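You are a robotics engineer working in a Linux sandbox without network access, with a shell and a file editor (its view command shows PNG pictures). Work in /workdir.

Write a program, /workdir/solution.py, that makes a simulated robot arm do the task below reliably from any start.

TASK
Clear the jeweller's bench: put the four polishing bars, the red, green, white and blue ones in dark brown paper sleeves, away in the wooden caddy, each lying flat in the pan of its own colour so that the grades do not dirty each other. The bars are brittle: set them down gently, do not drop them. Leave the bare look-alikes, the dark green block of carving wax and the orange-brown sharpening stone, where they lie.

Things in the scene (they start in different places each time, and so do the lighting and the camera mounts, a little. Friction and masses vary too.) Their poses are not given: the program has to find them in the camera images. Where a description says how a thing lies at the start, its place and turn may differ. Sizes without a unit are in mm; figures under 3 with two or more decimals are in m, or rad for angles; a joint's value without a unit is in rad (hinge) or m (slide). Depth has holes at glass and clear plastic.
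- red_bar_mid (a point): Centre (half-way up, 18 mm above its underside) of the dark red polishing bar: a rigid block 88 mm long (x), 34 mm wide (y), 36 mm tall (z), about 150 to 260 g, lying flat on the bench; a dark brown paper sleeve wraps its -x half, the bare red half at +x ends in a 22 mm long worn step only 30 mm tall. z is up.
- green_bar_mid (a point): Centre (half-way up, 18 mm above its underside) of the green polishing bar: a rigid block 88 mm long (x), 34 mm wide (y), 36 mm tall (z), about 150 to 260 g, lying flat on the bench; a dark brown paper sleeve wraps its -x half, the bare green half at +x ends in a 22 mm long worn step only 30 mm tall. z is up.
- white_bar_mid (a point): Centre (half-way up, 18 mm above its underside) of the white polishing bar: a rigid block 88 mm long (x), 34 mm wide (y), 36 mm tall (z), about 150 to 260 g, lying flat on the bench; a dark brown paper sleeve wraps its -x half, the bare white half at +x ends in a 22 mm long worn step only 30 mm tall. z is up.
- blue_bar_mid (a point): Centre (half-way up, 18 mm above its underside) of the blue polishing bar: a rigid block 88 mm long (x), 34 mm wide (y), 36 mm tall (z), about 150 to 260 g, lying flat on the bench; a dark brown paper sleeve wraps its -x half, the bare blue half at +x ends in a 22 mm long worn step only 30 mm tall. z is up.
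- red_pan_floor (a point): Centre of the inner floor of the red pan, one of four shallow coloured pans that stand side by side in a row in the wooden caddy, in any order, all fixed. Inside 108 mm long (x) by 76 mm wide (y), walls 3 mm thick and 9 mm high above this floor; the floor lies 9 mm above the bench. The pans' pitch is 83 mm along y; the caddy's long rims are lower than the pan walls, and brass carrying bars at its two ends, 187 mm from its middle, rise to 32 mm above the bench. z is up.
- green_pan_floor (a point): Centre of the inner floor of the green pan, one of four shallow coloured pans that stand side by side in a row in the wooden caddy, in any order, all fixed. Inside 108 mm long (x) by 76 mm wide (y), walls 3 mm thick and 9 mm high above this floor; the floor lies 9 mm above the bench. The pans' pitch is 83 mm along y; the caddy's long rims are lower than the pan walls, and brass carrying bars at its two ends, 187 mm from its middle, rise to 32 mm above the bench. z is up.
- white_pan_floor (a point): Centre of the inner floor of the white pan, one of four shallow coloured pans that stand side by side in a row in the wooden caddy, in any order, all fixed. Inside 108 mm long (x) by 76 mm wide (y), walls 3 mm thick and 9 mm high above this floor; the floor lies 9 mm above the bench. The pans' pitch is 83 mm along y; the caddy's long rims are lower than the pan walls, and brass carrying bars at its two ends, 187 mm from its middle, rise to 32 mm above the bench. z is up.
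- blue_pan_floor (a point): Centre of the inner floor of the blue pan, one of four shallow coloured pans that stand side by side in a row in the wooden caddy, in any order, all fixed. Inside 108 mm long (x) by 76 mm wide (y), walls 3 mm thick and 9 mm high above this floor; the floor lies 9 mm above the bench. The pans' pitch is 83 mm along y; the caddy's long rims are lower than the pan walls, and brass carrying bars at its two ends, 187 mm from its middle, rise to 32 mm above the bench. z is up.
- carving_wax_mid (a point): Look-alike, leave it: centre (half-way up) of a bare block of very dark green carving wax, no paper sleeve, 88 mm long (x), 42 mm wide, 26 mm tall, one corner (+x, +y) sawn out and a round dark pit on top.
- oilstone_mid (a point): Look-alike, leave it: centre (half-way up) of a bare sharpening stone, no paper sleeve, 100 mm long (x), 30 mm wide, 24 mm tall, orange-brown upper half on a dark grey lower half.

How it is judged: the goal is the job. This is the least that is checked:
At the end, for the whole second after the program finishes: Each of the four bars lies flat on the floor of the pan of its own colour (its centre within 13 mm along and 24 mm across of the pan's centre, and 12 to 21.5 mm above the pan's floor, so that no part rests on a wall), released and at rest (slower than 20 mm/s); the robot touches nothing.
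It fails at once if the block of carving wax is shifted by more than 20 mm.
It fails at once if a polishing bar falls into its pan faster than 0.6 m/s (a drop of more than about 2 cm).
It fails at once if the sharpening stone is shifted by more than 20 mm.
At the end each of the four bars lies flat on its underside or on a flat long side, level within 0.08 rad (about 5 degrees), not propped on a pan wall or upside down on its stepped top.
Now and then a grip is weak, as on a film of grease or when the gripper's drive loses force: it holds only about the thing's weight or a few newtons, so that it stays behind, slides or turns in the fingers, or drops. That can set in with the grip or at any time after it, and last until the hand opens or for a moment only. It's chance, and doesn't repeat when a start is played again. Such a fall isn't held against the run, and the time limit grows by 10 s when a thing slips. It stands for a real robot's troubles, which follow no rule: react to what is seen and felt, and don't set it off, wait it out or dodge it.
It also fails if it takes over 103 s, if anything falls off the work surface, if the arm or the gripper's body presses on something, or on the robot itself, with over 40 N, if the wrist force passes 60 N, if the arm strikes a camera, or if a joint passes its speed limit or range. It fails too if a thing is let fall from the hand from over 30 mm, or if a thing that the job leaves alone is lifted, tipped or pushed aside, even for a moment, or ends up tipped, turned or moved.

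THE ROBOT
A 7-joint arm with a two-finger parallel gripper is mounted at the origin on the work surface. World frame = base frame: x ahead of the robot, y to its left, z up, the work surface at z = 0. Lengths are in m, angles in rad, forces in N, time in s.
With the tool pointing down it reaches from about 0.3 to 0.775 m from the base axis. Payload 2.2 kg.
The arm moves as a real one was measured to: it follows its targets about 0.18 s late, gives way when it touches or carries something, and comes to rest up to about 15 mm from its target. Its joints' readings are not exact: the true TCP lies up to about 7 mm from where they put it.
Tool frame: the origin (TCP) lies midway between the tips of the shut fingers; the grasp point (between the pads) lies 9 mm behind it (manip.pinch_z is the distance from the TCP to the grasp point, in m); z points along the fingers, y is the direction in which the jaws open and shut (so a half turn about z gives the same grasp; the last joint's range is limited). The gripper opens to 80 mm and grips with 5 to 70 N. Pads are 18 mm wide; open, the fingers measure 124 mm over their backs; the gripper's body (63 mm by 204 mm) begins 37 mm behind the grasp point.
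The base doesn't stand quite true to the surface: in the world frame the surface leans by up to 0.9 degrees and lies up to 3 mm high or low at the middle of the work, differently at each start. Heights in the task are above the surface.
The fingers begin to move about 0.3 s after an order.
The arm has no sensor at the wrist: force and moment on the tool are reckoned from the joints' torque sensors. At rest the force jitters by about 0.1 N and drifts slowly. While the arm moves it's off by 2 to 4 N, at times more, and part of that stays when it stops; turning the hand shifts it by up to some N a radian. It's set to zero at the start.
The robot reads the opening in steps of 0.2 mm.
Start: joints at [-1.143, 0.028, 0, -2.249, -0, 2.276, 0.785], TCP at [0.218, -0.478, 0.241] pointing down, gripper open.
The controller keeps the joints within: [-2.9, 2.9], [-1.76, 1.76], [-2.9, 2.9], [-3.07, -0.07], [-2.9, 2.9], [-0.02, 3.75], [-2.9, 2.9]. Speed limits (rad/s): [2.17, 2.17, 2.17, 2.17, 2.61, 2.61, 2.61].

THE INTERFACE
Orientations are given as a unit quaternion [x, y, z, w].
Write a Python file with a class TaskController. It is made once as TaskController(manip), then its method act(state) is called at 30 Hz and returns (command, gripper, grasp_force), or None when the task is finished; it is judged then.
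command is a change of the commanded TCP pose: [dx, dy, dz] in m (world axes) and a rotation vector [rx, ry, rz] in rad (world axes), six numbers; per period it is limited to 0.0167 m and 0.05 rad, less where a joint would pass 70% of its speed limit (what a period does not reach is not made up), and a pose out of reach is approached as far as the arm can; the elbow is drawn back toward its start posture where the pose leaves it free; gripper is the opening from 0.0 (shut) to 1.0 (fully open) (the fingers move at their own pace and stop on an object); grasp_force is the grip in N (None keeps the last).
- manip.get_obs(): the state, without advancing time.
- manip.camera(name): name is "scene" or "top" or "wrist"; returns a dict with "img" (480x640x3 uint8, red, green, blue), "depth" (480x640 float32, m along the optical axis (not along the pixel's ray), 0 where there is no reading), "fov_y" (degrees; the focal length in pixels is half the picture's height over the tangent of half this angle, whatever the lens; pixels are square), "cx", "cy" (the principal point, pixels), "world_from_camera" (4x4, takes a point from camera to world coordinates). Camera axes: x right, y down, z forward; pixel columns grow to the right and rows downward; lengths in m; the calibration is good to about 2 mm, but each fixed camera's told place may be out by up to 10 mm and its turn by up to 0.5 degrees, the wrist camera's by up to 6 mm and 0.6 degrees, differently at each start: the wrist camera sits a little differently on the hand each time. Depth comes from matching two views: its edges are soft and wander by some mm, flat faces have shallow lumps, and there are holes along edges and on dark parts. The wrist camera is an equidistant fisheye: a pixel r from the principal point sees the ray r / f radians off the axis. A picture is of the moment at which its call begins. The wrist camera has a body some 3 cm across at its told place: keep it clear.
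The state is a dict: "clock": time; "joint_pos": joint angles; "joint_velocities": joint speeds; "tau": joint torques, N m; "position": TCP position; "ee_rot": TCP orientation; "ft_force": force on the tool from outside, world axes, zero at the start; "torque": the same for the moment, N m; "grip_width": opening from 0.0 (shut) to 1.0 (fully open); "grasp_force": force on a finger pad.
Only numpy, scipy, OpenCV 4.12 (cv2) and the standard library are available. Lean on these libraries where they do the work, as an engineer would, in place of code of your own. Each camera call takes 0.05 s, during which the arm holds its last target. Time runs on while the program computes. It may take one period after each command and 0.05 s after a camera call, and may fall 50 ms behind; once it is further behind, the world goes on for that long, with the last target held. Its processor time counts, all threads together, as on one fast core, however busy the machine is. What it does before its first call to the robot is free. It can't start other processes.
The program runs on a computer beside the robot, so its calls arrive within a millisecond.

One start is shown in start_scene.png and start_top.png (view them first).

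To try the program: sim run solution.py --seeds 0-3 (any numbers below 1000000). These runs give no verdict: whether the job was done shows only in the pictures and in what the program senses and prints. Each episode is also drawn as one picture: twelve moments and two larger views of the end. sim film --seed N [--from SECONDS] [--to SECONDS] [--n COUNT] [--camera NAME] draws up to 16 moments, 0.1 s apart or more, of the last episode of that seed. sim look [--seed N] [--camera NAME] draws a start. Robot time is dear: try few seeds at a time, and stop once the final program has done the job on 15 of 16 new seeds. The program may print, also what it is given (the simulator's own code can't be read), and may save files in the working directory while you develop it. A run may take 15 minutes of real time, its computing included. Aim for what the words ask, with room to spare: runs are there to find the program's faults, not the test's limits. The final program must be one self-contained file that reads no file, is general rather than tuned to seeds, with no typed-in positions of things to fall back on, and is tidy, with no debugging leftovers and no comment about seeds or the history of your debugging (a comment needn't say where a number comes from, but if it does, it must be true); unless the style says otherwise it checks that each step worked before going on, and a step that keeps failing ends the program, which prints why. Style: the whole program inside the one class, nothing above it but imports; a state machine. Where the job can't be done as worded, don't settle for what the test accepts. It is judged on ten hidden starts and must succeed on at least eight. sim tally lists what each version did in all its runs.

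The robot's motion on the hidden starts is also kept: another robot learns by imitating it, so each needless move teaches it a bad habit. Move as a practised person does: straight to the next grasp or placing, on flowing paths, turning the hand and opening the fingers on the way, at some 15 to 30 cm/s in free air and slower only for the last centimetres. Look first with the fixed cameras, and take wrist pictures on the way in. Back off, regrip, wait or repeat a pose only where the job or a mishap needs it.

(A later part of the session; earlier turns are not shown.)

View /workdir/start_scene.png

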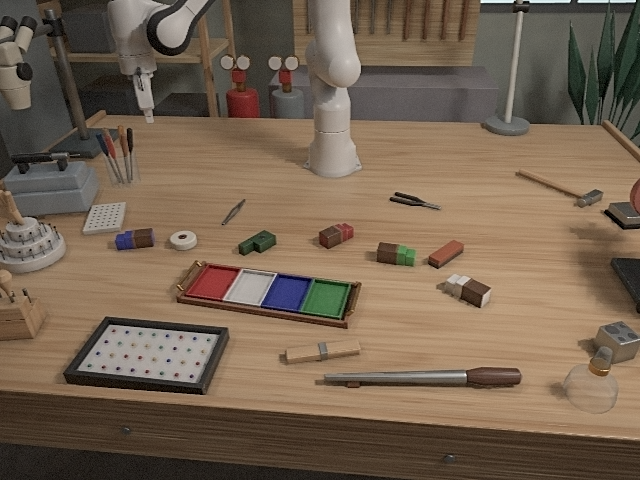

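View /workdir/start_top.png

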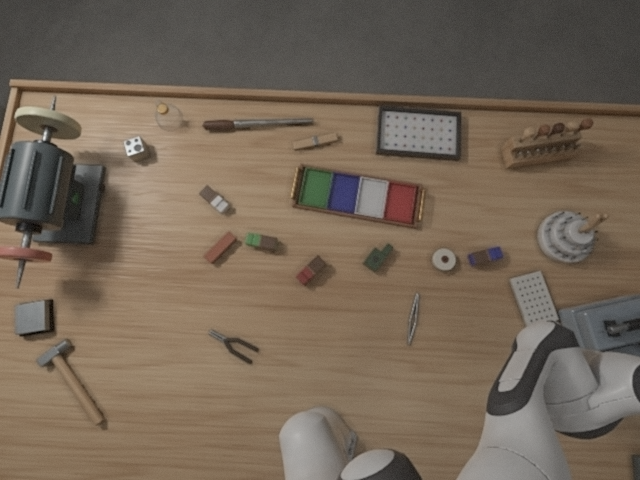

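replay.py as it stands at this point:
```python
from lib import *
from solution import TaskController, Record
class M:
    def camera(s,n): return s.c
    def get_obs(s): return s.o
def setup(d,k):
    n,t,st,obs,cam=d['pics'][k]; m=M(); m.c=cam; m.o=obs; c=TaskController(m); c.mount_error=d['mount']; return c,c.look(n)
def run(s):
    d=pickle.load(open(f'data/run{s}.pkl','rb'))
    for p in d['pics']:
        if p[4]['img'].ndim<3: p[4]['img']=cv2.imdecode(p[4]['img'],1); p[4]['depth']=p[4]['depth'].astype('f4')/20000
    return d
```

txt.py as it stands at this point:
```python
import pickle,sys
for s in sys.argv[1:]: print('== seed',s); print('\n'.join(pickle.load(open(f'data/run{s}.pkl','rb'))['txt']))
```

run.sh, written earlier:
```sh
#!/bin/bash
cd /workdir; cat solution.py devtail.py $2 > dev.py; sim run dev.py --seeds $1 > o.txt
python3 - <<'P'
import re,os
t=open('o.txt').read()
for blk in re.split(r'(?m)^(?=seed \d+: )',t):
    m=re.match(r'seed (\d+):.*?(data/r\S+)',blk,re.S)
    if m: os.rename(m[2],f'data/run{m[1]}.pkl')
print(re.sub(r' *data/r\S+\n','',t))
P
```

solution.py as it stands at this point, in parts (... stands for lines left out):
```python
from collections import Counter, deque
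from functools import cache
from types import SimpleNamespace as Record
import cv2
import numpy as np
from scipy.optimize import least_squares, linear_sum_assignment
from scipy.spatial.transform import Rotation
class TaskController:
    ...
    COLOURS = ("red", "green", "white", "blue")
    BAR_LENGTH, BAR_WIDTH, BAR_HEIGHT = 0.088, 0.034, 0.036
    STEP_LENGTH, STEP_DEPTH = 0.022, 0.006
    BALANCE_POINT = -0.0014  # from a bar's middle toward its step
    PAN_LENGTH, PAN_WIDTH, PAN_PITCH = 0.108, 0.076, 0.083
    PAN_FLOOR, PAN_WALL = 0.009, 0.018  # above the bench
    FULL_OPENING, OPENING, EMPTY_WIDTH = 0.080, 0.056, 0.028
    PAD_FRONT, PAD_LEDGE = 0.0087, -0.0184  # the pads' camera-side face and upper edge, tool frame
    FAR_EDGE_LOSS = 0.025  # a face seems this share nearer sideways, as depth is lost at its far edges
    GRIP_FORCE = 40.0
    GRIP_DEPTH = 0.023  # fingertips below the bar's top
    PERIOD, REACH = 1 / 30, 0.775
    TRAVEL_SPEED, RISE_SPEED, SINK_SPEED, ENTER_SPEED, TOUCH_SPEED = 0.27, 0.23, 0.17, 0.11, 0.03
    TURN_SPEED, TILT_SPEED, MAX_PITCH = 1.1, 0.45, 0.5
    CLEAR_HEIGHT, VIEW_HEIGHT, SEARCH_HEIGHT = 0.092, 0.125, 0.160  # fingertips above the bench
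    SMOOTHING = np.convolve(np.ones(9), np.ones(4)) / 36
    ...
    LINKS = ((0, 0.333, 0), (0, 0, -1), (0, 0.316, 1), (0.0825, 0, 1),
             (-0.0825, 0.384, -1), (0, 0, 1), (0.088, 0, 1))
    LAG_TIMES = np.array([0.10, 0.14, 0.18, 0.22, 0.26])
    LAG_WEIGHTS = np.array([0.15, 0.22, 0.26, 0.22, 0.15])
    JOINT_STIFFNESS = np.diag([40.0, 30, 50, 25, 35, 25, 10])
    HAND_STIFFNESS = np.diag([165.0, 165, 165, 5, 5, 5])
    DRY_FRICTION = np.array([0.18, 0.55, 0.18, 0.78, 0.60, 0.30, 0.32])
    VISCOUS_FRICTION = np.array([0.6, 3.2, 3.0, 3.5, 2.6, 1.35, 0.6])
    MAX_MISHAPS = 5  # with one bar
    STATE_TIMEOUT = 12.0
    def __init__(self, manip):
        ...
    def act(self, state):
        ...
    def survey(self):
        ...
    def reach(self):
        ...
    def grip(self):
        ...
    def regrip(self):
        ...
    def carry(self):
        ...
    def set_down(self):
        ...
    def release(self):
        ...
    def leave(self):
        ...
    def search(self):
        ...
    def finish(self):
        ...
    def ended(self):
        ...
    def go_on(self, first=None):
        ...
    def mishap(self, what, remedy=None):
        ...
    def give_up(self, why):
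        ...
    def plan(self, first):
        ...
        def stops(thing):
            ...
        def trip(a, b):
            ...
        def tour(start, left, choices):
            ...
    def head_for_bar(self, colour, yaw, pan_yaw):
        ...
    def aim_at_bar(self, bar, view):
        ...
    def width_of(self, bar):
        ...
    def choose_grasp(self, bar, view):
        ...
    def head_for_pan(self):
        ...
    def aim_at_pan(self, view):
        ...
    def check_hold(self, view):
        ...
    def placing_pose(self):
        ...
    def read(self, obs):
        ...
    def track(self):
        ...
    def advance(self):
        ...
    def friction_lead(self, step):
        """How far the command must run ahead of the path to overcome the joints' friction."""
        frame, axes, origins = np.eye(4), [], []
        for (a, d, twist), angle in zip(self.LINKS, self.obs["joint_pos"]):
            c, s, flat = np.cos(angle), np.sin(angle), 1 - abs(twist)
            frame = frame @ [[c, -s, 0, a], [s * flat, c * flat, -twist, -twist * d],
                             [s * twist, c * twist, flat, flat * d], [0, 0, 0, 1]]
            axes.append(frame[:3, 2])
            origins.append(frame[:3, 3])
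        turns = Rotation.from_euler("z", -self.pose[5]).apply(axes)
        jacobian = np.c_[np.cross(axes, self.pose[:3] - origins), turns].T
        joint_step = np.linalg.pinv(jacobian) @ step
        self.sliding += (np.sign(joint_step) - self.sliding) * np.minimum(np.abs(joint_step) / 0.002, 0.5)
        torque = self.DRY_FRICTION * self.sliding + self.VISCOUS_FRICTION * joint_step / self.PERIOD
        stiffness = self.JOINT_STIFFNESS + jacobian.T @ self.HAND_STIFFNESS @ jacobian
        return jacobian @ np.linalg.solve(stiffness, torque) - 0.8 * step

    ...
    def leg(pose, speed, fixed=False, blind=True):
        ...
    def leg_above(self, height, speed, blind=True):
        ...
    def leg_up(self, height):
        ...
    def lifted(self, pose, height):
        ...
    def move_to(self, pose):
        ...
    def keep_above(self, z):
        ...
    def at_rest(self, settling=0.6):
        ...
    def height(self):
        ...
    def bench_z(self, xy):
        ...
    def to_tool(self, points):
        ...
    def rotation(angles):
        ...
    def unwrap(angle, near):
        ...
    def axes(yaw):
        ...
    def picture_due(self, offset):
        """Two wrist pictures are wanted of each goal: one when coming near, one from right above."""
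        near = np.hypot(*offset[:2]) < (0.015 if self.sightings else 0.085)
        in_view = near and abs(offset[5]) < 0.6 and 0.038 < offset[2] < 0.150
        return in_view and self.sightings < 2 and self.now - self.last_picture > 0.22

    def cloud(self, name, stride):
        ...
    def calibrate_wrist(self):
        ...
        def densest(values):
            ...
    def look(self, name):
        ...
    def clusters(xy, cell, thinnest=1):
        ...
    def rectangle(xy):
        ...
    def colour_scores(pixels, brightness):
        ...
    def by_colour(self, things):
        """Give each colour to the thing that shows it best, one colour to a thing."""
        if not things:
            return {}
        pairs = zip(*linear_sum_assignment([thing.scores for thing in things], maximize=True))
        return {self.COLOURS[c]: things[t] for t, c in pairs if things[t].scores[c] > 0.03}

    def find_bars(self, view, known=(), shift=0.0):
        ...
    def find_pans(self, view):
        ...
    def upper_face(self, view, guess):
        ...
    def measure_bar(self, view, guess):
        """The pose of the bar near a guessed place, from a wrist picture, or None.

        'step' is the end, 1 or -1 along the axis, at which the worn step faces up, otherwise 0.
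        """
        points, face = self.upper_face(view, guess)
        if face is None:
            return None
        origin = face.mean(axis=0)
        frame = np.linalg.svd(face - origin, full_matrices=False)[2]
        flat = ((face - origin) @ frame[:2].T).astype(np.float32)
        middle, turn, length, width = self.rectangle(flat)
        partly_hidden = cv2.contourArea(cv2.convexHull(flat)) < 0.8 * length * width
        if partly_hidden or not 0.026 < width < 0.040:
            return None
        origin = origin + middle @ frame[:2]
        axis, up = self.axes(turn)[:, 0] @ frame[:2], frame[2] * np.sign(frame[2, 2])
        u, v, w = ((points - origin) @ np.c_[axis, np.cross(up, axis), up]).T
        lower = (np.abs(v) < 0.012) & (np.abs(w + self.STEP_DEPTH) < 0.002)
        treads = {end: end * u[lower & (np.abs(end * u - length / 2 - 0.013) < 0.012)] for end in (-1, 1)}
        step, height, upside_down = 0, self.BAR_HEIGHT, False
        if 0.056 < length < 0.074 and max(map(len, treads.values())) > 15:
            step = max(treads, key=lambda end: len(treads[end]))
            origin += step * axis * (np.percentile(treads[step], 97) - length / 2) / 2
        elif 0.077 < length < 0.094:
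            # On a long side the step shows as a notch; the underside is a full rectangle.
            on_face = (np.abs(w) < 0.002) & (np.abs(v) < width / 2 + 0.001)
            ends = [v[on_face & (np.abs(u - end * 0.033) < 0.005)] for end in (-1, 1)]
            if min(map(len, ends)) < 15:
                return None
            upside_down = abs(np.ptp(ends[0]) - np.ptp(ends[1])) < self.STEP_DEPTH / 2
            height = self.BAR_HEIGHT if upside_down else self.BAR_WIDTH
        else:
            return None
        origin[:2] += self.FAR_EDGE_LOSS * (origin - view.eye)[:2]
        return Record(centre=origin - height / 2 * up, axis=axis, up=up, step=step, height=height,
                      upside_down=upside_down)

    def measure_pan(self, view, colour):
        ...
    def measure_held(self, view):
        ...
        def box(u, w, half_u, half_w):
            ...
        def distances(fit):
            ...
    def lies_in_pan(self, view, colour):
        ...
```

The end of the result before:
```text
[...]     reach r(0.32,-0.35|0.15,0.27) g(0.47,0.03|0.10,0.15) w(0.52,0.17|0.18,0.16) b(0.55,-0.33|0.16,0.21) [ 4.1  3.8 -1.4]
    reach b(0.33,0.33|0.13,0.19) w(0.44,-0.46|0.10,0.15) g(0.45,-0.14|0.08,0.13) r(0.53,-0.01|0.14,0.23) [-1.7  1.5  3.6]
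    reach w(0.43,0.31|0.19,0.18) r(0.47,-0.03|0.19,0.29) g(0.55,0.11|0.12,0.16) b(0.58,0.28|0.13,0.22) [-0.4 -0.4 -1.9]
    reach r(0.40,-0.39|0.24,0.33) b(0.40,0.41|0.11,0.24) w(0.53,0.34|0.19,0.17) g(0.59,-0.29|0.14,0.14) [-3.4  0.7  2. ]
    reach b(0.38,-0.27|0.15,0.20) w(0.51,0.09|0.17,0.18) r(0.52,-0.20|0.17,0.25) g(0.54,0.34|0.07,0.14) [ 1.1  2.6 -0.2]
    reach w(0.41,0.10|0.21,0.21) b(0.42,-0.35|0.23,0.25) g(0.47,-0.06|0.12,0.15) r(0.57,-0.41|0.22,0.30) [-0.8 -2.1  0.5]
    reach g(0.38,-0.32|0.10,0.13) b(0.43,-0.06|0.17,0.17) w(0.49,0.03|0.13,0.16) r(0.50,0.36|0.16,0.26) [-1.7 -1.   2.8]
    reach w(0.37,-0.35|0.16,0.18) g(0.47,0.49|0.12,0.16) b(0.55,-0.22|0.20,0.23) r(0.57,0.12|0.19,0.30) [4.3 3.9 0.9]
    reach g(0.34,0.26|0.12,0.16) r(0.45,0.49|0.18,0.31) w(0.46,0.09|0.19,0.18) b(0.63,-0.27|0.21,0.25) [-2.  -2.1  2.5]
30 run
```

```bash
cd /workdir; python3 - <<'E'
from replay import *
E=[]
for s in (4,5,6,7,30,31,32,33,22,23,25):
    d=run(s)
    for k,p in enumerate(d['pics']):
        if p[2]=='reach':
            c,v=setup(d,k); g=[l for l in d['log'] if l['t']>p[1] and l['state']=='grip'][0]['goal']; b=c.measure_bar(v,g[:2]+[.005,-.005])
            if b is None: continue
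            f=c.upper_face(v,g[:2]+[.005,-.005])[1][:,:2].astype('f4'); _,_,L,W=c.rectangle(f)
            E.append((round(cv2.contourArea(cv2.convexHull(f))/L/W,2),round(W*1000),round(float((np.arctan2(b.axis[1],b.axis[0])-g[5]+np.pi/2)%np.pi-np.pi/2),2),b.step,s,p[1]))
E.sort(); print(len(E)); print(*E[:16],sep='\n'); print([e for e in E[16:] if abs(e[2])>.04])
E
```

```text
111
(0.8, 28, 0.03, 1, 7, 2.3333)
(0.83, 32, -0.02, 1, 30, 8.5167)
(0.84, 30, -0.02, -1, 25, 23.1083)
(0.85, 30, 0.01, 1, 31, 22.8833)
(0.86, 28, -0.16, -1, 6, 20.4833)
(0.91, 32, 0.01, 0, 23, 37.3667)
(0.92, 29, -0.05, -1, 33, 19.8833)
(0.92, 31, -0.03, 1, 23, 1.5167)
(0.92, 31, 0.0, -1, 25, 33.9583)
(0.92, 32, -0.01, 0, 22, 5.7)
(0.93, 31, -0.02, -1, 23, 11.6833)
(0.93, 31, -0.02, -1, 33, 14.55)
(0.93, 31, -0.02, 1, 23, 22.1667)
(0.93, 32, -0.0, -1, 5, 19.75)
(0.93, 32, -0.0, 1, 22, 13.1167)
(0.93, 33, -0.04, -1, 7, 8.9)
[]
```

```bash
cd /workdir; sed -i 's/< 0.8 \* length \* width/< 0.87 * length * width/; s/things\[t\].scores\[c\] > 0.03/things[t].scores[c] > 0.02/' solution.py; ./run.sh 29 inj_mix.py; ./run.sh 34-37 inj_drop.py | grep -v drawn
```

```text
seed 29: ran (33.4 s, 0.05 s of it while the program computed)
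  peaks (forces smoothed over 0.04 s; joint_speed as a share of its limit): {'wrist_N': 8.94, 'joint_speed': 0.44}
  printed:
    3.6 s: the red bar is held too weakly.
    12.4 s: the white bar touched down too early.
    21.2 s: the green bar does not lie well in its pan.
    All four bars lie in their pans.
seed 29 drawn, picture: /workdir/pics/film_67_29.png
1 run

seed 34: ran (45.79 s, 0.14 s of it while the program computed)
  peaks (forces smoothed over 0.04 s; joint_speed as a share of its limit): {'wrist_N': 4.44, 'joint_speed': 0.46}
  printed:
    4.0 s: the white bar slipped out.
    15.2 s: the green bar slipped out.
    24.3 s: the blue bar slipped out.
    27.6 s: the blue bar slipped out.
    37.2 s: the red bar slipped out.
    All four bars lie in their pans.
seed 35: ran (40.4 s, 0.07 s of it while the program computed)
  peaks (forces smoothed over 0.04 s; joint_speed as a share of its limit): {'wrist_N': 16.06, 'joint_speed': 0.4}
  printed:
    3.8 s: the blue bar slipped out.
    13.7 s: the white bar slipped out.
    17.1 s: the white bar slipped out.
    28.0 s: the red bar slipped out.
    32.5 s: the green bar slipped out.
    All four bars lie in their pans.
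seed 36: ran (44.13 s, 0.07 s of it while the program computed)
  peaks (forces smoothed over 0.04 s; joint_speed as a share of its limit): {'wrist_N': 5.24, 'joint_speed': 0.55}
  printed:
    5.2 s: the red bar slipped out.
    16.4 s: the blue bar slipped out.
    25.9 s: the green bar slipped out.
    36.5 s: the white bar slipped out.
    All four bars lie in their pans.
seed 37: ran (50.15 s, 0.18 s of it while the program computed)
  peaks (forces smoothed over 0.04 s; joint_speed as a share of its limit): {'wrist_N': 4.43, 'joint_speed': 0.48}
  printed:
    5.4 s: the red bar slipped out.
    16.0 s: the blue bar slipped out.
    31.6 s: the green bar slipped out.
    42.5 s: the white bar slipped out.
    All four bars lie in their pans.
4 run
```

```bash
cd /workdir; python3 txt.py 34 35 | grep -E "seed|INJ|search|set_down->" | cut -c1-130; python3 - <<'E'
from replay import *
o=[]
for s in (30,31,32,33,34,35,36,37):
    d=run(s); a=d['pics'][0][4]['img']; b=d['pics'][-2][4]['img']
    o.append(np.hstack([a[130:330,130:540,::-1],b[130:330,130:540,::-1]]))
    o[-1]=np.hstack([o[-1],np.clip(cv2.absdiff(cv2.blur(a,(2,2)),cv2.blur(b,(2,2)))[130:330,130:540].astype(int)*3,0,255).astype('u1')])
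cv2.imwrite('d.png',np.vstack(o))
E
awk 'length>115{print FILENAME": "FNR": "length}' solution.py; wc -l solution.py; sed -n 1,400p solution.py
```

View /workdir/d.png

```text
== seed 34
3.22 INJECT
4.00 carry->search white err [-169.3 -350.7 79.8 -0.7 -2.1 -397.9] w=25.2 F=0.0 df=0.1 up=2.7
4.90 search->reach white err [5.2 -3.8 -2.1 -7.2 -0.2 -6.2] w=47.8 F=0.0 df=1.0 up=1.2
10.17 set_down->release white err [-1.7 -2.8 1.8 -0.6 2.6 -3.8] w=33.7 F=39.8 df=0.4 up=-3.1
14.45 INJECT
15.18 carry->search green err [-103.3 197.9 71.8 -3.9 -3.8 247.8] w=25.2 F=0.0 df=0.2 up=1.9
16.08 search->reach green err [4.4 3.8 -1.1 11.0 -3.4 4.8] w=47.8 F=0.0 df=-1.1 up=2.6
20.68 set_down->release green err [-1.8 1.9 1.6 -2.7 4.5 2.7] w=33.5 F=40.0 df=-1.1 up=-2.9
24.27 carry->search blue err [-161.2 -65.2 19.5 7.7 7.9 979.7] w=26.2 F=0.0 df=0.3 up=-1.7
25.00 search->reach blue err [3.6 2.0 -3.0 -4.1 2.7 12.8] w=39.3 F=0.0 df=3.4 up=1.7
26.88 INJECT
27.60 carry->search blue err [-146.1 -66.6 65.3 -0.9 -1.2 896.2] w=26.7 F=0.0 df=0.1 up=5.1
28.37 search->reach blue err [6.6 1.1 -2.9 -5.3 0.3 16.1] w=42.9 F=0.0 df=0.5 up=2.5
32.60 set_down->release blue err [-2.7 -2.0 1.6 -11.3 4.1 21.7] w=33.5 F=39.9 df=-1.0 up=-2.4
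36.42 INJECT
37.18 carry->search red err [-26.4 -1.7 70.1 5.2 1.6 165.0] w=21.8 F=0.0 df=-0.2 up=-0.4
37.92 search->reach red err [4.0 2.7 2.0 2.8 -5.4 1.6] w=39.3 F=0.0 df=0.2 up=5.8
43.02 set_down->release red err [-2.2 -1.1 1.5 -11.4 4.9 25.2] w=33.7 F=39.7 df=0.4 up=-3.3
== seed 35
3.10 INJECT
3.82 carry->search blue err [-142.9 -314.7 74.8 0.4 -2.5 -823.3] w=26.7 F=0.0 df=-0.5 up=1.3
4.68 search->reach blue err [-0.7 -1.3 -1.1 -9.9 -2.2 -6.7] w=47.3 F=0.0 df=0.5 up=3.1
9.75 set_down->release blue err [-1.6 -2.5 1.4 0.3 5.1 -18.6] w=33.5 F=39.9 df=-0.7 up=-3.6
13.70 carry->search white err [-205.1 -147.5 22.3 7.2 3.6 606.0] w=25.5 F=0.0 df=0.2 up=-1.5
14.47 search->reach white err [4.1 2.8 -2.5 -4.0 3.7 6.3] w=42.4 F=0.0 df=3.5 up=1.5
16.35 INJECT
17.07 carry->search white err [-195.9 -150.4 68.4 -3.3 -0.1 548.4] w=26.7 F=0.0 df=0.0 up=5.6
17.93 search->reach white err [3.5 -2.2 -0.3 -6.3 3.1 -4.8] w=47.3 F=0.0 df=1.5 up=2.8
22.20 set_down->release white err [-2.2 0.5 1.8 -1.3 2.0 9.6] w=33.7 F=39.7 df=-1.1 up=-2.8
27.28 INJECT
28.00 carry->search red err [2.3 0.6 34.9 -7.2 -12.5 16.3] w=26.7 F=6.5 df=-7.0 up=14.9
28.83 search->reach green err [-1.5 2.6 -4.0 2.9 -4.3 -8.4] w=46.8 F=0.0 df=-16.8 up=4.2
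31.77 INJECT
32.48 carry->search green err [-216.2 87.9 69.3 -9.7 -2.1 304.4] w=26.7 F=0.0 df=0.6 up=5.4
33.35 search->reach green err [4.6 1.7 -0.0 -5.9 -5.9 7.5] w=47.3 F=0.0 df=0.2 up=2.8
37.65 set_down->release green err [-2.8 -0.5 1.5 -2.7 1.4 13.2] w=33.5 F=39.9 df=-0.4 up=-2.2
solution.py: 392: 116
788 solution.py
from collections import Counter, deque
from functools import cache
from types import SimpleNamespace as Record

import cv2
import numpy as np
from scipy.optimize import least_squares, linear_sum_assignment
from scipy.spatial.transform import Rotation


class TaskController:
    """Puts each of the four polishing bars into the pan of its own colour.

    The top camera finds the bars and the caddy; wrist pictures taken on the way in refine them.
    Every state is a method that runs once a period and returns the next state, or None to stay:

        survey -> reach -> grip -> carry -> set_down -> release -> leave -> reach ... -> finish

    A weak grip leads through regrip back to grip; a bar that is missed, lost or badly placed
    leads through search back to reach. A pose is [x, y, z, roll, pitch, yaw], with the angles zero
    when the hand points straight down with its camera on the +x side. Units: m, rad, s, N.
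    """

    COLOURS = ("red", "green", "white", "blue")
    BAR_LENGTH, BAR_WIDTH, BAR_HEIGHT = 0.088, 0.034, 0.036
    STEP_LENGTH, STEP_DEPTH = 0.022, 0.006
    BALANCE_POINT = -0.0014  # from a bar's middle toward its step
    PAN_LENGTH, PAN_WIDTH, PAN_PITCH = 0.108, 0.076, 0.083
    PAN_FLOOR, PAN_WALL = 0.009, 0.018  # above the bench

    FULL_OPENING, OPENING, EMPTY_WIDTH = 0.080, 0.056, 0.028
    PAD_FRONT, PAD_LEDGE = 0.0087, -0.0184  # the pads' camera-side face and upper edge, tool frame
    FAR_EDGE_LOSS = 0.025  # a face seems this share nearer sideways, as depth is lost at its far edges
    GRIP_FORCE = 40.0
    GRIP_DEPTH = 0.023  # fingertips below the bar's top

    PERIOD, REACH = 1 / 30, 0.775
    TRAVEL_SPEED, RISE_SPEED, SINK_SPEED, ENTER_SPEED, TOUCH_SPEED = 0.27, 0.23, 0.17, 0.11, 0.03
    TURN_SPEED, TILT_SPEED, MAX_PITCH = 1.1, 0.45, 0.5
    CLEAR_HEIGHT, VIEW_HEIGHT, SEARCH_HEIGHT = 0.092, 0.125, 0.160  # fingertips above the bench
    SMOOTHING = np.convolve(np.ones(9), np.ones(4)) / 36

    # The arm: link offsets a, d and twist in quarter turns; then a model fitted to how it trails
    # its commands, made of a mix of delays, stiffnesses and joint friction.
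    LINKS = ((0, 0.333, 0), (0, 0, -1), (0, 0.316, 1), (0.0825, 0, 1),
             (-0.0825, 0.384, -1), (0, 0, 1), (0.088, 0, 1))
    LAG_TIMES = np.array([0.10, 0.14, 0.18, 0.22, 0.26])
    LAG_WEIGHTS = np.array([0.15, 0.22, 0.26, 0.22, 0.15])
    JOINT_STIFFNESS = np.diag([40.0, 30, 50, 25, 35, 25, 10])
    HAND_STIFFNESS = np.diag([165.0, 165, 165, 5, 5, 5])
    DRY_FRICTION = np.array([0.18, 0.55, 0.18, 0.78, 0.60, 0.30, 0.32])
    VISCOUS_FRICTION = np.array([0.6, 3.2, 3.0, 3.5, 2.6, 1.35, 0.6])

    MAX_MISHAPS = 5  # with one bar
    STATE_TIMEOUT = 12.0

    def __init__(self, manip):
        cv2.setNumThreads(1)
        self.manip = manip
        self.rng = np.random.default_rng(0)
        self.state, self.since = self.survey, 0.0

        self.rays = {}
        self.mount_error = np.zeros(3)  # of the wrist camera, tool frame
        self.bench = np.zeros(3)  # z = a x + b y + c, as the wrist camera last saw it
        self.shift = np.zeros(2)  # from the top camera's x, y to the arm's
        self.last_picture = -np.inf

        self.bars, self.pans = {}, {}  # by colour, in the top camera's x, y
        self.placed, self.mishaps = set(), Counter()
        self.colour = self.released = None  # the bar in work, and the one last let go
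        self.held = self.pan_yaw = None  # the bar's pose in the hand, and the hand's yaw at its pan
        self.span = self.BAR_WIDTH  # the bar's width between the pads
        self.sightings, self.hold_checked = 0, False

        self.read(manip.get_obs())
        self.home = self.pose.copy()
        self.opening = self.FULL_OPENING
        self.command, self.point, self.goal = self.pose.copy(), self.pose.copy(), self.pose.copy()
        self.legs = [self.leg_above(0.0, self.RISE_SPEED)]
        self.trail = deque([self.point] * len(self.SMOOTHING), len(self.SMOOTHING))
        self.history = deque([np.r_[self.now - 1, self.pose]], 32)
        self.stand_off, self.lead, self.sliding = np.zeros(6), np.zeros(6), np.zeros(7)
        self.still_since = self.now
        self.forces = deque(maxlen=4)
        self.force = self.free_force = self.held_up = 0.0

    def act(self, state):
        self.read(state)
        self.track()
        following = self.state()
        if following is None and self.now - self.since > self.STATE_TIMEOUT:
            following = self.give_up(f"the step '{self.state.__name__}' does not come to an end")
        if following is not None:
            self.state, self.since = following, self.now
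        if self.state == self.ended:
            return None
        return self.advance(), self.opening / self.FULL_OPENING, self.GRIP_FORCE

    # ------------------------------------------------------------------ states

    def survey(self):
        """Find the bars and the pans, and calibrate the wrist camera on the fingers."""
        view = self.look("top")
        self.pans = self.pans if len(self.pans) == 4 else self.find_pans(view)
        self.bars = self.by_colour(self.find_bars(view))
        if len(self.bars) < 4:
            self.bars = self.by_colour(self.find_bars(self.look("scene"))) | self.bars
        if len(self.pans) == len(self.bars) == 4:
            self.calibrate_wrist()
            return self.go_on()
        if self.now - self.since > 2.0:
            return self.give_up(f"found only the bars {list(self.bars)} and the pans {list(self.pans)}")
        return None

    def reach(self):
        """Come down around the bar, correcting the grasp from wrist pictures."""
        offset = self.pose - self.goal
        if self.picture_due(offset):
            view = self.look("wrist")
            bar = self.measure_bar(view, self.bars[self.colour].xy + self.shift)
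            if bar is not None and bar.upside_down:
                return self.give_up(f"the {self.colour} bar lies upside down")
            if bar is not None:
                self.aim_at_bar(bar, view)
            elif not self.sightings and self.at_rest():
                return self.mishap("is not where it was seen")
        if offset[2] > 0.035:
            self.free_force = self.force
        elif self.force - self.free_force > 8.0:
            return self.mishap("cannot be reached: the fingers met something")
        _, across, below = self.to_tool(self.goal[:3])
        if self.sightings and below < 0.017 and abs(across) < 0.005:
            self.opening = 0.0  # the fingers start late, when the hand has arrived
            return self.grip
        return None

    def grip(self):
        """Wait until the fingers press firmly on something as wide as a bar."""
        if self.width < self.EMPTY_WIDTH:
            return self.mishap("was missed")
        fits = self.width < self.span + 0.003
        if fits and self.obs["grasp_force"] > 0.5 * self.GRIP_FORCE:
            self.head_for_pan()
            return self.carry
        if self.now - self.since < 1.1:
            return None
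        if not fits:
            return self.mishap("does not fit between the fingers as it should")
        self.span, self.opening = self.width, self.width + 0.010
        return self.mishap("is held too weakly", self.regrip)

    def regrip(self):
        """Let go, and shut the fingers again."""
        if self.width < self.span + 0.004:
            return None
        self.opening = 0.0
        return self.grip

    def carry(self):
        """Take the bar over its pan, watching how it sits in the hand and where the pan is."""
        if self.width < self.EMPTY_WIDTH:
            return self.mishap("slipped out")
        offset = self.pose - self.goal
        if self.picture_due(offset):
            self.aim_at_pan(self.look("wrist"))
        elif not self.hold_checked and self.height() > 0.07:
            self.check_hold(self.look("wrist"))
        if not self.sightings and self.at_rest():
            self.sightings = 2
            return self.mishap("cannot be seen well over its pan, so it is lowered by touch", self.carry)
        self.free_force = self.force
        if self.sightings and np.hypot(*offset[:2]) < 0.02 and offset[2] < 0.030 and len(self.legs) < 3:
            return self.set_down
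        return None

    def set_down(self):
        """Lower the bar until it stands on the pan's floor."""
        if self.width < self.EMPTY_WIDTH:
            return self.mishap("slipped out")
        touched = self.force - self.free_force > 5.0 or self.held_up > 0.004
        if not touched and self.pose[2] - self.goal[2] > 0.002:
            return None
        self.keep_above(self.pose[2] - 0.003)
        askew = max(0.0, self.width - self.width_of(self.held))  # such a bar touches down on an edge
        if self.pose[2] - self.goal[2] > 0.004 + 2 * askew:
            self.check_hold(self.look("wrist"))
            if self.pose[2] - self.goal[2] > 0.004 + 2 * askew or abs(self.pose[4] - self.goal[4]) > 0.1:
                self.head_for_pan()
                return self.mishap("touched down too early", self.carry)
        self.goal = np.r_[self.point[:2], self.pose[2] - 0.003, self.point[3:]]
        self.legs = [self.leg_above(0.0, self.TOUCH_SPEED)]
        self.span, self.opening = self.width, self.OPENING
        return self.release

    def release(self):
        """Set off as soon as the pads are off the bar."""
        if self.width < self.span + 0.002:
            return None
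        self.released = self.colour
        self.bars[self.colour] = Record(xy=self.pans[self.colour].xy, yaw=self.pan_yaw,
                                        top=self.PAN_FLOOR + self.BAR_HEIGHT)
        self.placed.add(self.colour)
        self.go_on()
        return self.leave

    def leave(self):
        """On the way up, check that the bar lies flat inside its pan."""
        if self.height() < 0.072:
            return None
        if self.lies_in_pan(self.look("wrist"), self.released):
            return self.reach if len(self.placed) < 4 else self.finish
        self.placed.remove(self.released)
        self.colour = self.released
        return self.mishap("does not lie well in its pan")

    def search(self):
        """Look for the bar from above where it was lost, or failing that with the arm out of the way."""
        if not self.at_rest(0.4):
            return None
        others = [bar for colour, bar in self.bars.items() if colour != self.colour]
        index = self.COLOURS.index(self.colour)
        for camera in ("wrist", "top", "scene"):
            view = self.look(camera)
            shift = self.shift if camera == "wrist" else np.zeros(2)
            found = [bar for bar in self.find_bars(view, others, shift) if bar.scores[index] > 0.05]
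            if not found:
                continue
            self.bars[self.colour] = max(found, key=lambda bar: bar.scores[index])
            if camera == "wrist" and self.lies_in_pan(view, self.colour):
                self.placed.add(self.colour)
                return self.go_on()
            return self.go_on(first=self.colour)
        if np.array_equal(self.goal, self.home):
            return self.give_up(f"no camera shows the {self.colour} bar lying within reach")
        self.move_to(self.home)
        return None

    def finish(self):
        """Let the hand come to rest above the caddy."""
        if not self.at_rest():
            return None
        print("All four bars lie in their pans.")
        return self.ended

    def ended(self):
        """The last state, in which act() returns None."""

    def go_on(self, first=None):
        """Set off for the next bar, or rise clear if none is left."""
        if len(self.placed) == 4:
            self.move_to(self.lifted(self.point, self.CLEAR_HEIGHT))
            return self.finish
        self.head_for_bar(*self.plan(first))
        return self.reach

    def mishap(self, what, remedy=None):
        """Count what went wrong and go on to its remedy, which is a search unless one is named."""
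        print(f"{self.now:.1f} s: the {self.colour} bar {what}.")
        self.mishaps[self.colour] += 1
        if self.mishaps[self.colour] > self.MAX_MISHAPS:
            return self.give_up(f"the {self.colour} bar keeps failing")
        if remedy is not None:
            return remedy
        self.opening = max(self.opening, self.BAR_HEIGHT + 0.012)
        self.keep_above(self.pose[2])
        self.move_to(self.lifted(np.r_[self.pose[:3], 0, 0, self.point[5]], self.SEARCH_HEIGHT))
        return self.search

    def give_up(self, why):
        print(f"Stopping: {why}.")
        return self.ended

    # ---------------------------------------------------------------- planning

    def plan(self, first):
        """Colour, grasping yaw and placing yaw of the next bar in the quickest tour."""
        def stops(thing):
            yaws = thing.yaw + np.pi * np.arange(-3, 4)
            last_joint = np.pi / 4 - yaws + np.arctan2(thing.xy[1], thing.xy[0])
            return [(*thing.xy, yaw) for yaw in yaws[np.abs(last_joint) < 2.55]]

        def trip(a, b):
            turning = abs(a[2] - b[2]) / self.TURN_SPEED
            return max(np.hypot(a[0] - b[0], a[1] - b[1]) / self.TRAVEL_SPEED, turning) + 0.4 * turning

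        @cache
        def tour(start, left, choices):
            return min(((trip(start, bar) + trip(bar, pan) + tour(pan, rest, rest)[0], colour, bar[2], pan[2])
                        for colour in choices for rest in [left - {colour}] for bar, pan in ways[colour]),
                       default=(0.0,))

        left = frozenset(self.COLOURS) - self.placed
        ways = {c: [(bar, pan) for bar in stops(self.bars[c]) for pan in stops(self.pans[c])] for c in left}
        return tour((*(self.point[:2] - self.shift), self.point[5]), left, (first,) if first else left)[1:]

    def head_for_bar(self, colour, yaw, pan_yaw):
        """Lay out the path to a bar, over a point from which the wrist camera sees it well."""
        self.colour, self.pan_yaw, self.sightings = colour, pan_yaw, 0
        bar = self.bars[colour]
        xy = bar.xy + self.shift
        self.goal = np.r_[xy, self.bench_z(xy) + bar.top - self.GRIP_DEPTH, 0, 0, yaw]
        self.opening = self.OPENING
        self.legs = [self.leg_up(self.CLEAR_HEIGHT)]
        back = self.point - self.goal
        distance = np.hypot(*back[:2])
        if distance > 0.10:
            lookout = back * min(0.06 / distance, 0.4)
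            lookout[2] = self.VIEW_HEIGHT - (self.BAR_HEIGHT - self.GRIP_DEPTH)
            self.legs.append(self.leg(lookout, self.TRAVEL_SPEED))
        self.legs += [self.leg_above(0.075, self.RISE_SPEED),
                      self.leg_above(0.045, self.SINK_SPEED),
                      self.leg_above(0.034, self.ENTER_SPEED, blind=False),
                      self.leg_above(0.0, self.ENTER_SPEED, blind=False)]

    def aim_at_bar(self, bar, view):
        """Move the goal to the grasp of a bar measured by the wrist camera."""
        if bar.axis[:2] @ [np.cos(self.goal[5]), np.sin(self.goal[5])] < 0:
            bar.axis, bar.step = -bar.axis, -bar.step
        yaw = self.unwrap(np.arctan2(bar.axis[1], bar.axis[0]), self.goal[5])
        pitch = -np.arcsin(bar.axis[2])
        angles = np.array([0, pitch if abs(pitch) > 0.06 else 0, yaw])
        roll = abs(np.cross(bar.axis, bar.up)[2])
        self.span = self.width_of(bar) + (0.8 * bar.height * roll if roll > 0.06 else 0)
        along, depth, self.opening = self.choose_grasp(bar, view)
        self.held = Record(centre=np.array([-along, 0, bar.height / 2 - depth]), pitch=0.0,
                           step=bar.step, height=bar.height)
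        self.goal = np.r_[bar.centre - self.rotation(angles).apply(self.held.centre), angles]
        if not self.mishaps:  # after a mishap, bars may have moved since the survey
            self.shift = bar.centre[:2] - self.bars[self.colour].xy
        self.sightings += 1

    def width_of(self, bar):
        """A bar that lies on a long side has its width and height exchanged."""
        return self.BAR_WIDTH + self.BAR_HEIGHT - bar.height

    def choose_grasp(self, bar, view):
        """Place along the bar, depth and opening that keep the fingers off its neighbours."""
        across = np.cross([0, 0, 1], bar.axis)
        across /= np.linalg.norm(across)
        half = self.span / 2
        points = view.points[view.level & ~view.hand] - bar.centre
        u, v, w = (points @ np.c_[bar.axis, across, np.cross(bar.axis, across)]).T
        beside = (np.abs(u) < 0.05) & (np.abs(v) > half + 0.003) & (np.abs(v) < 0.08)
        u, v, w = u[beside], np.abs(v[beside]), w[beside]
        options = []
        for off_balance in (0.0, 0.008, -0.008, 0.016, -0.016, 0.024, -0.024):
            along = self.BALANCE_POINT * bar.step + off_balance
            for depth in (self.GRIP_DEPTH, 0.016, 0.009):
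                above_tips = w - (bar.height / 2 - depth)
                finger = np.interp(above_tips, [0.018, 0.035], [0.014, 0.022])
                gaps = np.sort((v - finger - half)[(np.abs(u - along) < 0.014) & (above_tips > -0.002)])
                room = gaps[3] if len(gaps) > 3 else np.inf
                play = np.clip(0.6 * room, 0.004, (self.OPENING - self.BAR_WIDTH) / 2)
                score = min(room, 0.013) - 0.15 * abs(off_balance) - 0.3 * (self.GRIP_DEPTH - depth)
                options.append((score, along, depth, 2 * (half + play)))
        return max(options)[1:]

    def head_for_pan(self):
        """Lay out the path that lifts the bar over the other things and lowers it into its pan."""
        self.sightings, self.hold_checked = 0, False
        self.goal = self.placing_pose()
        above = self.CLEAR_HEIGHT - (self.PAN_FLOOR + self.BAR_HEIGHT - self.GRIP_DEPTH)
        self.legs = [self.leg_up(max(self.CLEAR_HEIGHT, self.height() + 0.045)),
                     self.leg_above(above, self.TRAVEL_SPEED),
                     self.leg_above(0.045, self.SINK_SPEED),
                     self.leg_above(0.030, self.SINK_SPEED, blind=False),
                     self.leg_above(0.010, self.ENTER_SPEED, blind=False),
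                     self.leg_above(-0.006, self.TOUCH_SPEED, blind=False)]

    def aim_at_pan(self, view):
        """Move the goal according to where a wrist picture shows the pan and the held bar."""
        xy = self.measure_pan(view, self.colour)
        if xy is not None:
            self.shift = xy - self.pans[self.colour].xy
        if self.check_hold(view) and xy is not None:
            self.sightings += 1

    def check_hold(self, view):
        """Move the goal according to how the bar now sits in the hand; False if that cannot be seen."""
        held = self.measure_held(view)
        self.held, self.hold_checked = held or self.held, True
        self.goal = self.placing_pose()
        return held is not None

    def placing_pose(self):
        """The pose at which the held bar lies level in the middle of its pan's floor."""
        pitch = np.clip(-self.held.pitch, -self.MAX_PITCH, self.MAX_PITCH)
        tilt_left = abs(self.held.pitch + pitch)
        angles = np.array([0, pitch if abs(pitch) > 0.04 else 0, self.pan_yaw])
        xy = self.pans[self.colour].xy + self.shift
        centre = np.r_[xy, self.bench_z(xy) + self.PAN_FLOOR + (self.held.height + self.BAR_LENGTH * tilt_left) / 2]
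        return np.r_[centre - self.rotation(angles).apply(self.held.centre), angles]

    # ------------------------------------------------------------------ motion

    def read(self, obs):
        self.obs, self.now = obs, obs["clock"]
        self.width = obs["grip_width"] * self.FULL_OPENING
        self.hand = Rotation.from_quat(obs["ee_rot"])
```

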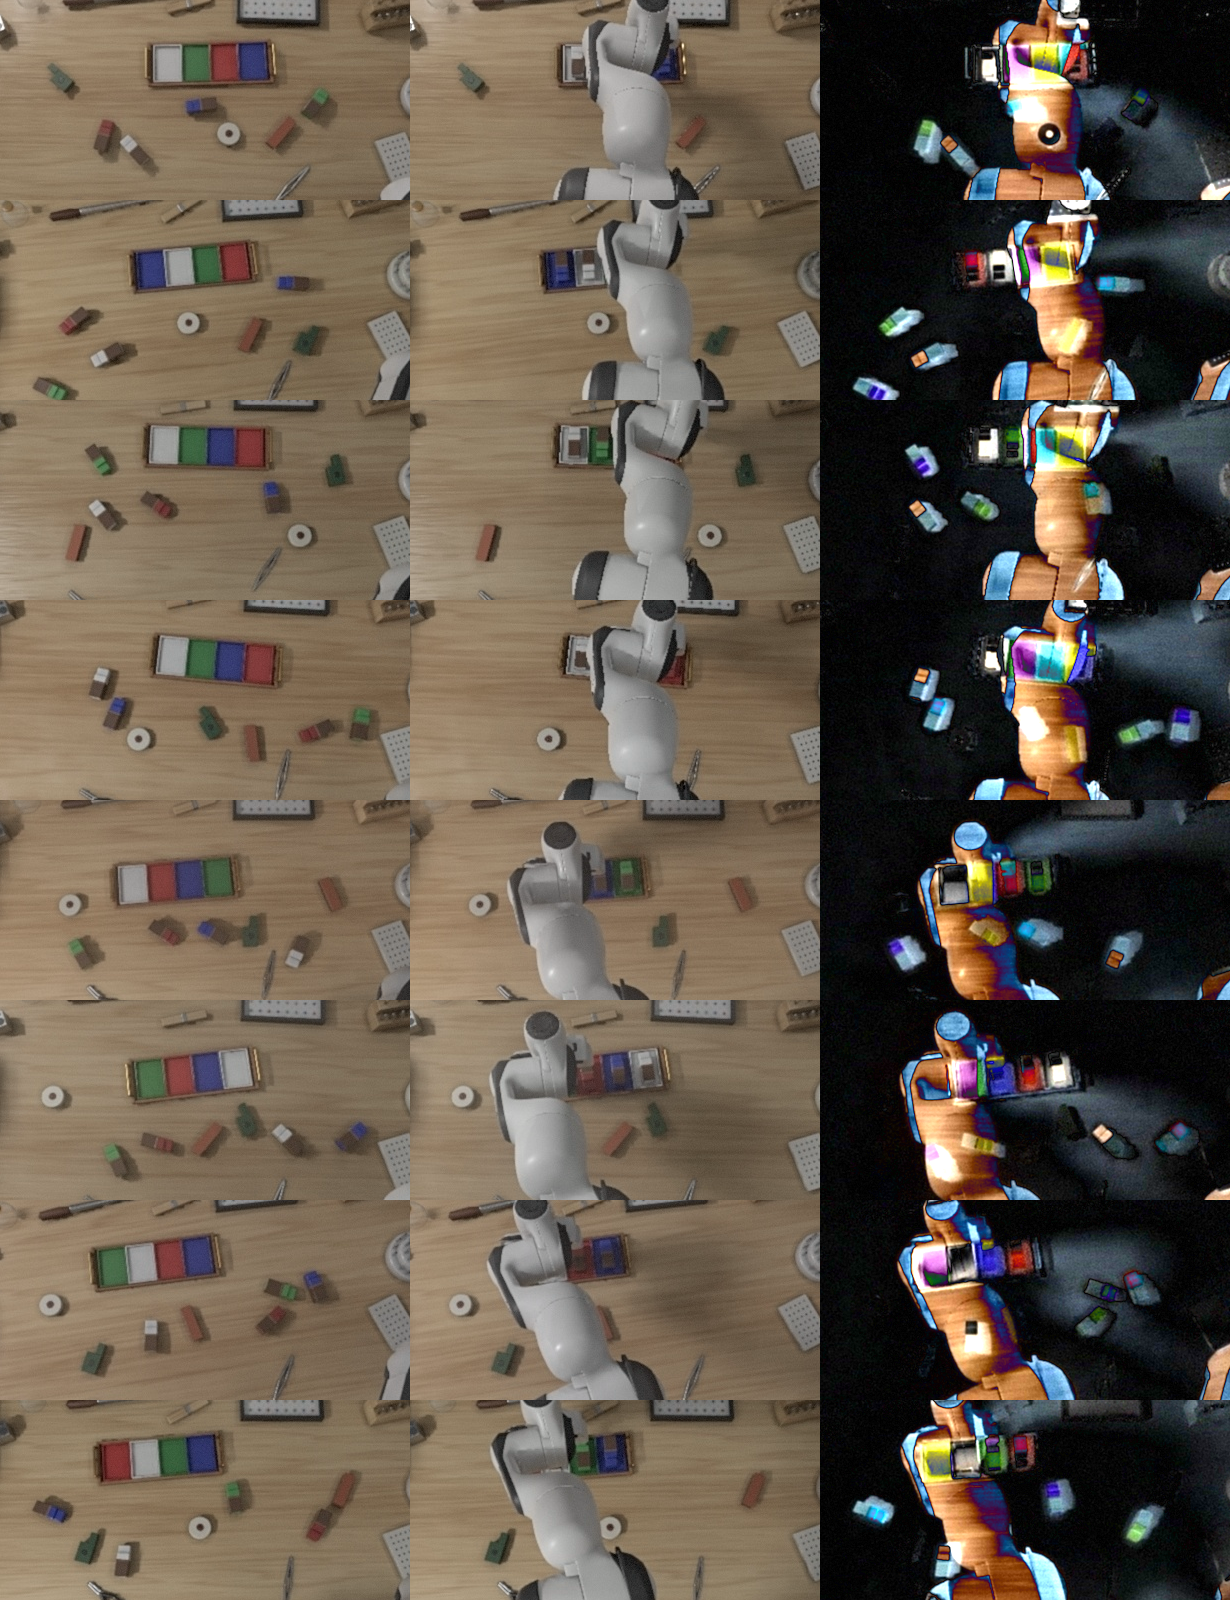

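```bash
cd /workdir; python3 - <<'E'
s=open('solution.py').read()
def rep(a,b):
    global s
    assert a in s,a
    s=s.replace(a,b)
rep("""            if bar is not None and bar.upside_down:
                return self.give_up(f"the {self.colour} bar lies upside down")
            if bar is not None:
                self.aim_at_bar(bar, view)
            elif not self.sightings and self.at_rest():
                return self.mishap("is not where it was seen")
""","""            if bar is not None and not bar.upside_down:
                self.aim_at_bar(bar, view)
            elif not self.sightings and self.at_rest():
                if bar is None:
                    return self.mishap("is not where it was seen")
                return self.give_up(f"the {self.colour} bar lies upside down, and cannot be turned over")
""")
rep("""        centre = np.r_[xy, self.bench_z(xy) + self.PAN_FLOOR + (self.held.height + self.BAR_LENGTH * tilt_left) / 2]
""","""        floor = self.bench_z(xy) + self.PAN_FLOOR
        centre = np.r_[xy, floor + (self.held.height + self.BAR_LENGTH * tilt_left) / 2]
""")
rep("""        if self.sightings and np.hypot(*offset[:2]) < 0.02 and offset[2] < 0.030 and len(self.legs) < 3:
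""","""        coming_down = len(self.legs) <= 2
        if coming_down and np.hypot(*offset[:2]) < 0.02 and offset[2] < 0.030:
""")
rep("self.sightings = 2\n","self.sightings = self.SIGHTINGS\n")
rep("self.sightings < 2 and","self.sightings < self.SIGHTINGS and")
rep("    MAX_MISHAPS = 5","    SIGHTINGS = 2  # wrist pictures of each goal: one when coming near, one from right above\n    MAX_MISHAPS = 5")
rep('"""Two wrist pictures are wanted of each goal: one when coming near, one from right above."""','"""Whether, at this offset from the goal, it is time for the next wrist picture of it."""')
rep("""        return jacobian @ np.linalg.solve(stiffness, torque) - 0.8 * step
""","""        return jacobian @ np.linalg.solve(stiffness, torque) - self.COMMON_DRAG * step / self.PERIOD
""")
rep("""2.6, 1.35, 0.6])
""","""2.6, 1.35, 0.6])
    COMMON_DRAG = 0.027  # the time by which friction delays all directions alike, counted in LAG_TIMES
""")
rep("""        self.read(manip.get_obs())
        self.home = self.pose.copy()
        self.opening = self.FULL_OPENING
        self.command, self.point, self.goal = self.pose.copy(), self.pose.copy(), self.pose.copy()
        self.legs = [self.leg_above(0.0, self.RISE_SPEED)]
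        self.trail = deque([self.point] * len(self.SMOOTHING), len(self.SMOOTHING))
        self.history = deque([np.r_[self.now - 1, self.pose]], 32)
        self.stand_off, self.lead, self.sliding = np.zeros(6), np.zeros(6), np.zeros(7)
        self.still_since = self.now
        self.forces = deque(maxlen=4)
        self.force = self.free_force = self.held_up = 0.0
""","""        self.read(manip.get_obs())
        self.home = self.pose.copy()
        self.opening = self.FULL_OPENING

        # A point runs along straight legs to the goal; the arm follows the mean of its recent trail.
        self.point, self.goal, self.still_since = self.home, self.home, self.now
        self.legs = [self.leg_above(0.0, self.RISE_SPEED)]
        self.trail = deque([self.point] * len(self.SMOOTHING), len(self.SMOOTHING))

        # The command adds a lead against friction and takes off the stand-off that is still seen.
        self.command, self.history = self.home, deque([np.r_[self.now - 1, self.home]], 32)
        self.lead, self.stand_off = np.zeros(6), np.zeros(6)
        self.sliding = np.zeros(7)  # which way each joint last moved

        self.forces = deque(maxlen=4)
        self.force = self.free_force = 0.0  # upward on the hand: now, and when last in free air
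        self.held_up = 0.0  # how much higher the hand is than expected
""")
open('solution.py','w').write(s)
E
awk 'length>115{print FILENAME": "FNR": "length}' solution.py; sed -n '/# -* motion/,$p' solution.py | sed -n '1,420p' | grep -n "TODO\|seed\|debug"; cat > inj_blind.py <<'E'

_D=TaskController
class TaskController(_D):
    until=-1; did=False
    def find_bars(s,view,known=(),shift=0.):
        if s.state.__name__=='search' and not np.array_equal(s.goal,s.home): return []
        return Base.find_bars(s,view,known,shift)
    def inject(s,r):
        if r is None: return r
        if not s.did and len(s.placed)==2 and s.state.__name__=='carry' and s.now-s.since>.7: s.did=True; s.until=s.now+.17
        return (r[0],.55,r[2]) if s.now<s.until else r
E
./run.sh 38 inj_blind.py; python3 txt.py 38 | grep -- "->" | cut -c1-110 | sed -n 14,28p
```

```text
seed 38: ran (37.18 s)
  peaks (forces smoothed over 0.04 s; joint_speed as a share of its limit): {'wrist_N': 3.88, 'joint_speed': 0.48}
  printed:
    16.4 s: the blue bar slipped out.
    All four bars lie in their pans.
seed 38 drawn, picture: /workdir/pics/film_72_38.png
1 run

14.33 reach->grip blue err [1.8 -2.8 14.5 -0.5 2.0 4.6] w=56.0 F=0.0 df=0.5 up=0.5
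14.93 grip->carry blue err [0.5 -0.8 0.2 -2.1 -3.7 6.8] w=33.5 F=39.9 df=1.9 up=0.2
16.38 carry->search blue err [-83.2 145.4 67.3 -7.7 -9.2 -349.0] w=25.2 F=0.0 df=-0.1 up=0.7
21.03 search->reach blue err [2.4 8.4 -2.0 -3.4 2.6 7.5] w=48.0 F=0.0 df=0.8 up=-0.8
24.90 reach->grip blue err [-0.9 -2.1 15.7 4.2 5.8 0.7] w=58.0 F=0.0 df=-1.3 up=-0.4
25.50 grip->carry blue err [-0.9 -0.4 -1.0 -2.6 -3.3 8.3] w=35.6 F=39.8 df=-0.8 up=-1.0
27.38 carry->set_down blue err [-0.5 -2.3 28.9 3.2 3.6 -22.4] w=35.6 F=39.8 df=0.0 up=-1.5
27.75 set_down->release blue err [-2.4 1.4 1.6 1.7 6.3 -15.4] w=35.6 F=39.8 df=0.3 up=-2.6
28.12 release->leave red err [0.1 0.1 1.9 -5.7 1.8 -14.0] w=39.0 F=0.0 df=1.7 up=1.8
28.75 leave->reach red err [223.0 -160.8 74.8 1.1 -3.6 -333.8] w=56.0 F=0.0 df=1.8 up=2.7
30.65 reach->grip red err [1.8 -1.2 15.2 13.8 3.7 2.8] w=56.0 F=0.0 df=0.2 up=1.5
31.25 grip->carry red err [0.7 0.7 -0.4 8.7 5.7 0.3] w=33.7 F=39.8 df=1.3 up=-0.4
34.13 carry->set_down red err [-2.4 -1.3 28.0 -4.0 1.8 -1.8] w=33.7 F=39.8 df=0.0 up=-1.3
34.50 set_down->release red err [-1.7 2.3 1.4 1.0 2.8 2.0] w=33.7 F=39.8 df=-1.3 up=-2.5
34.87 release->leave red err [0.3 0.7 2.2 6.0 -2.7 -2.4] w=37.1 F=0.0 df=0.4 up=2.2
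```

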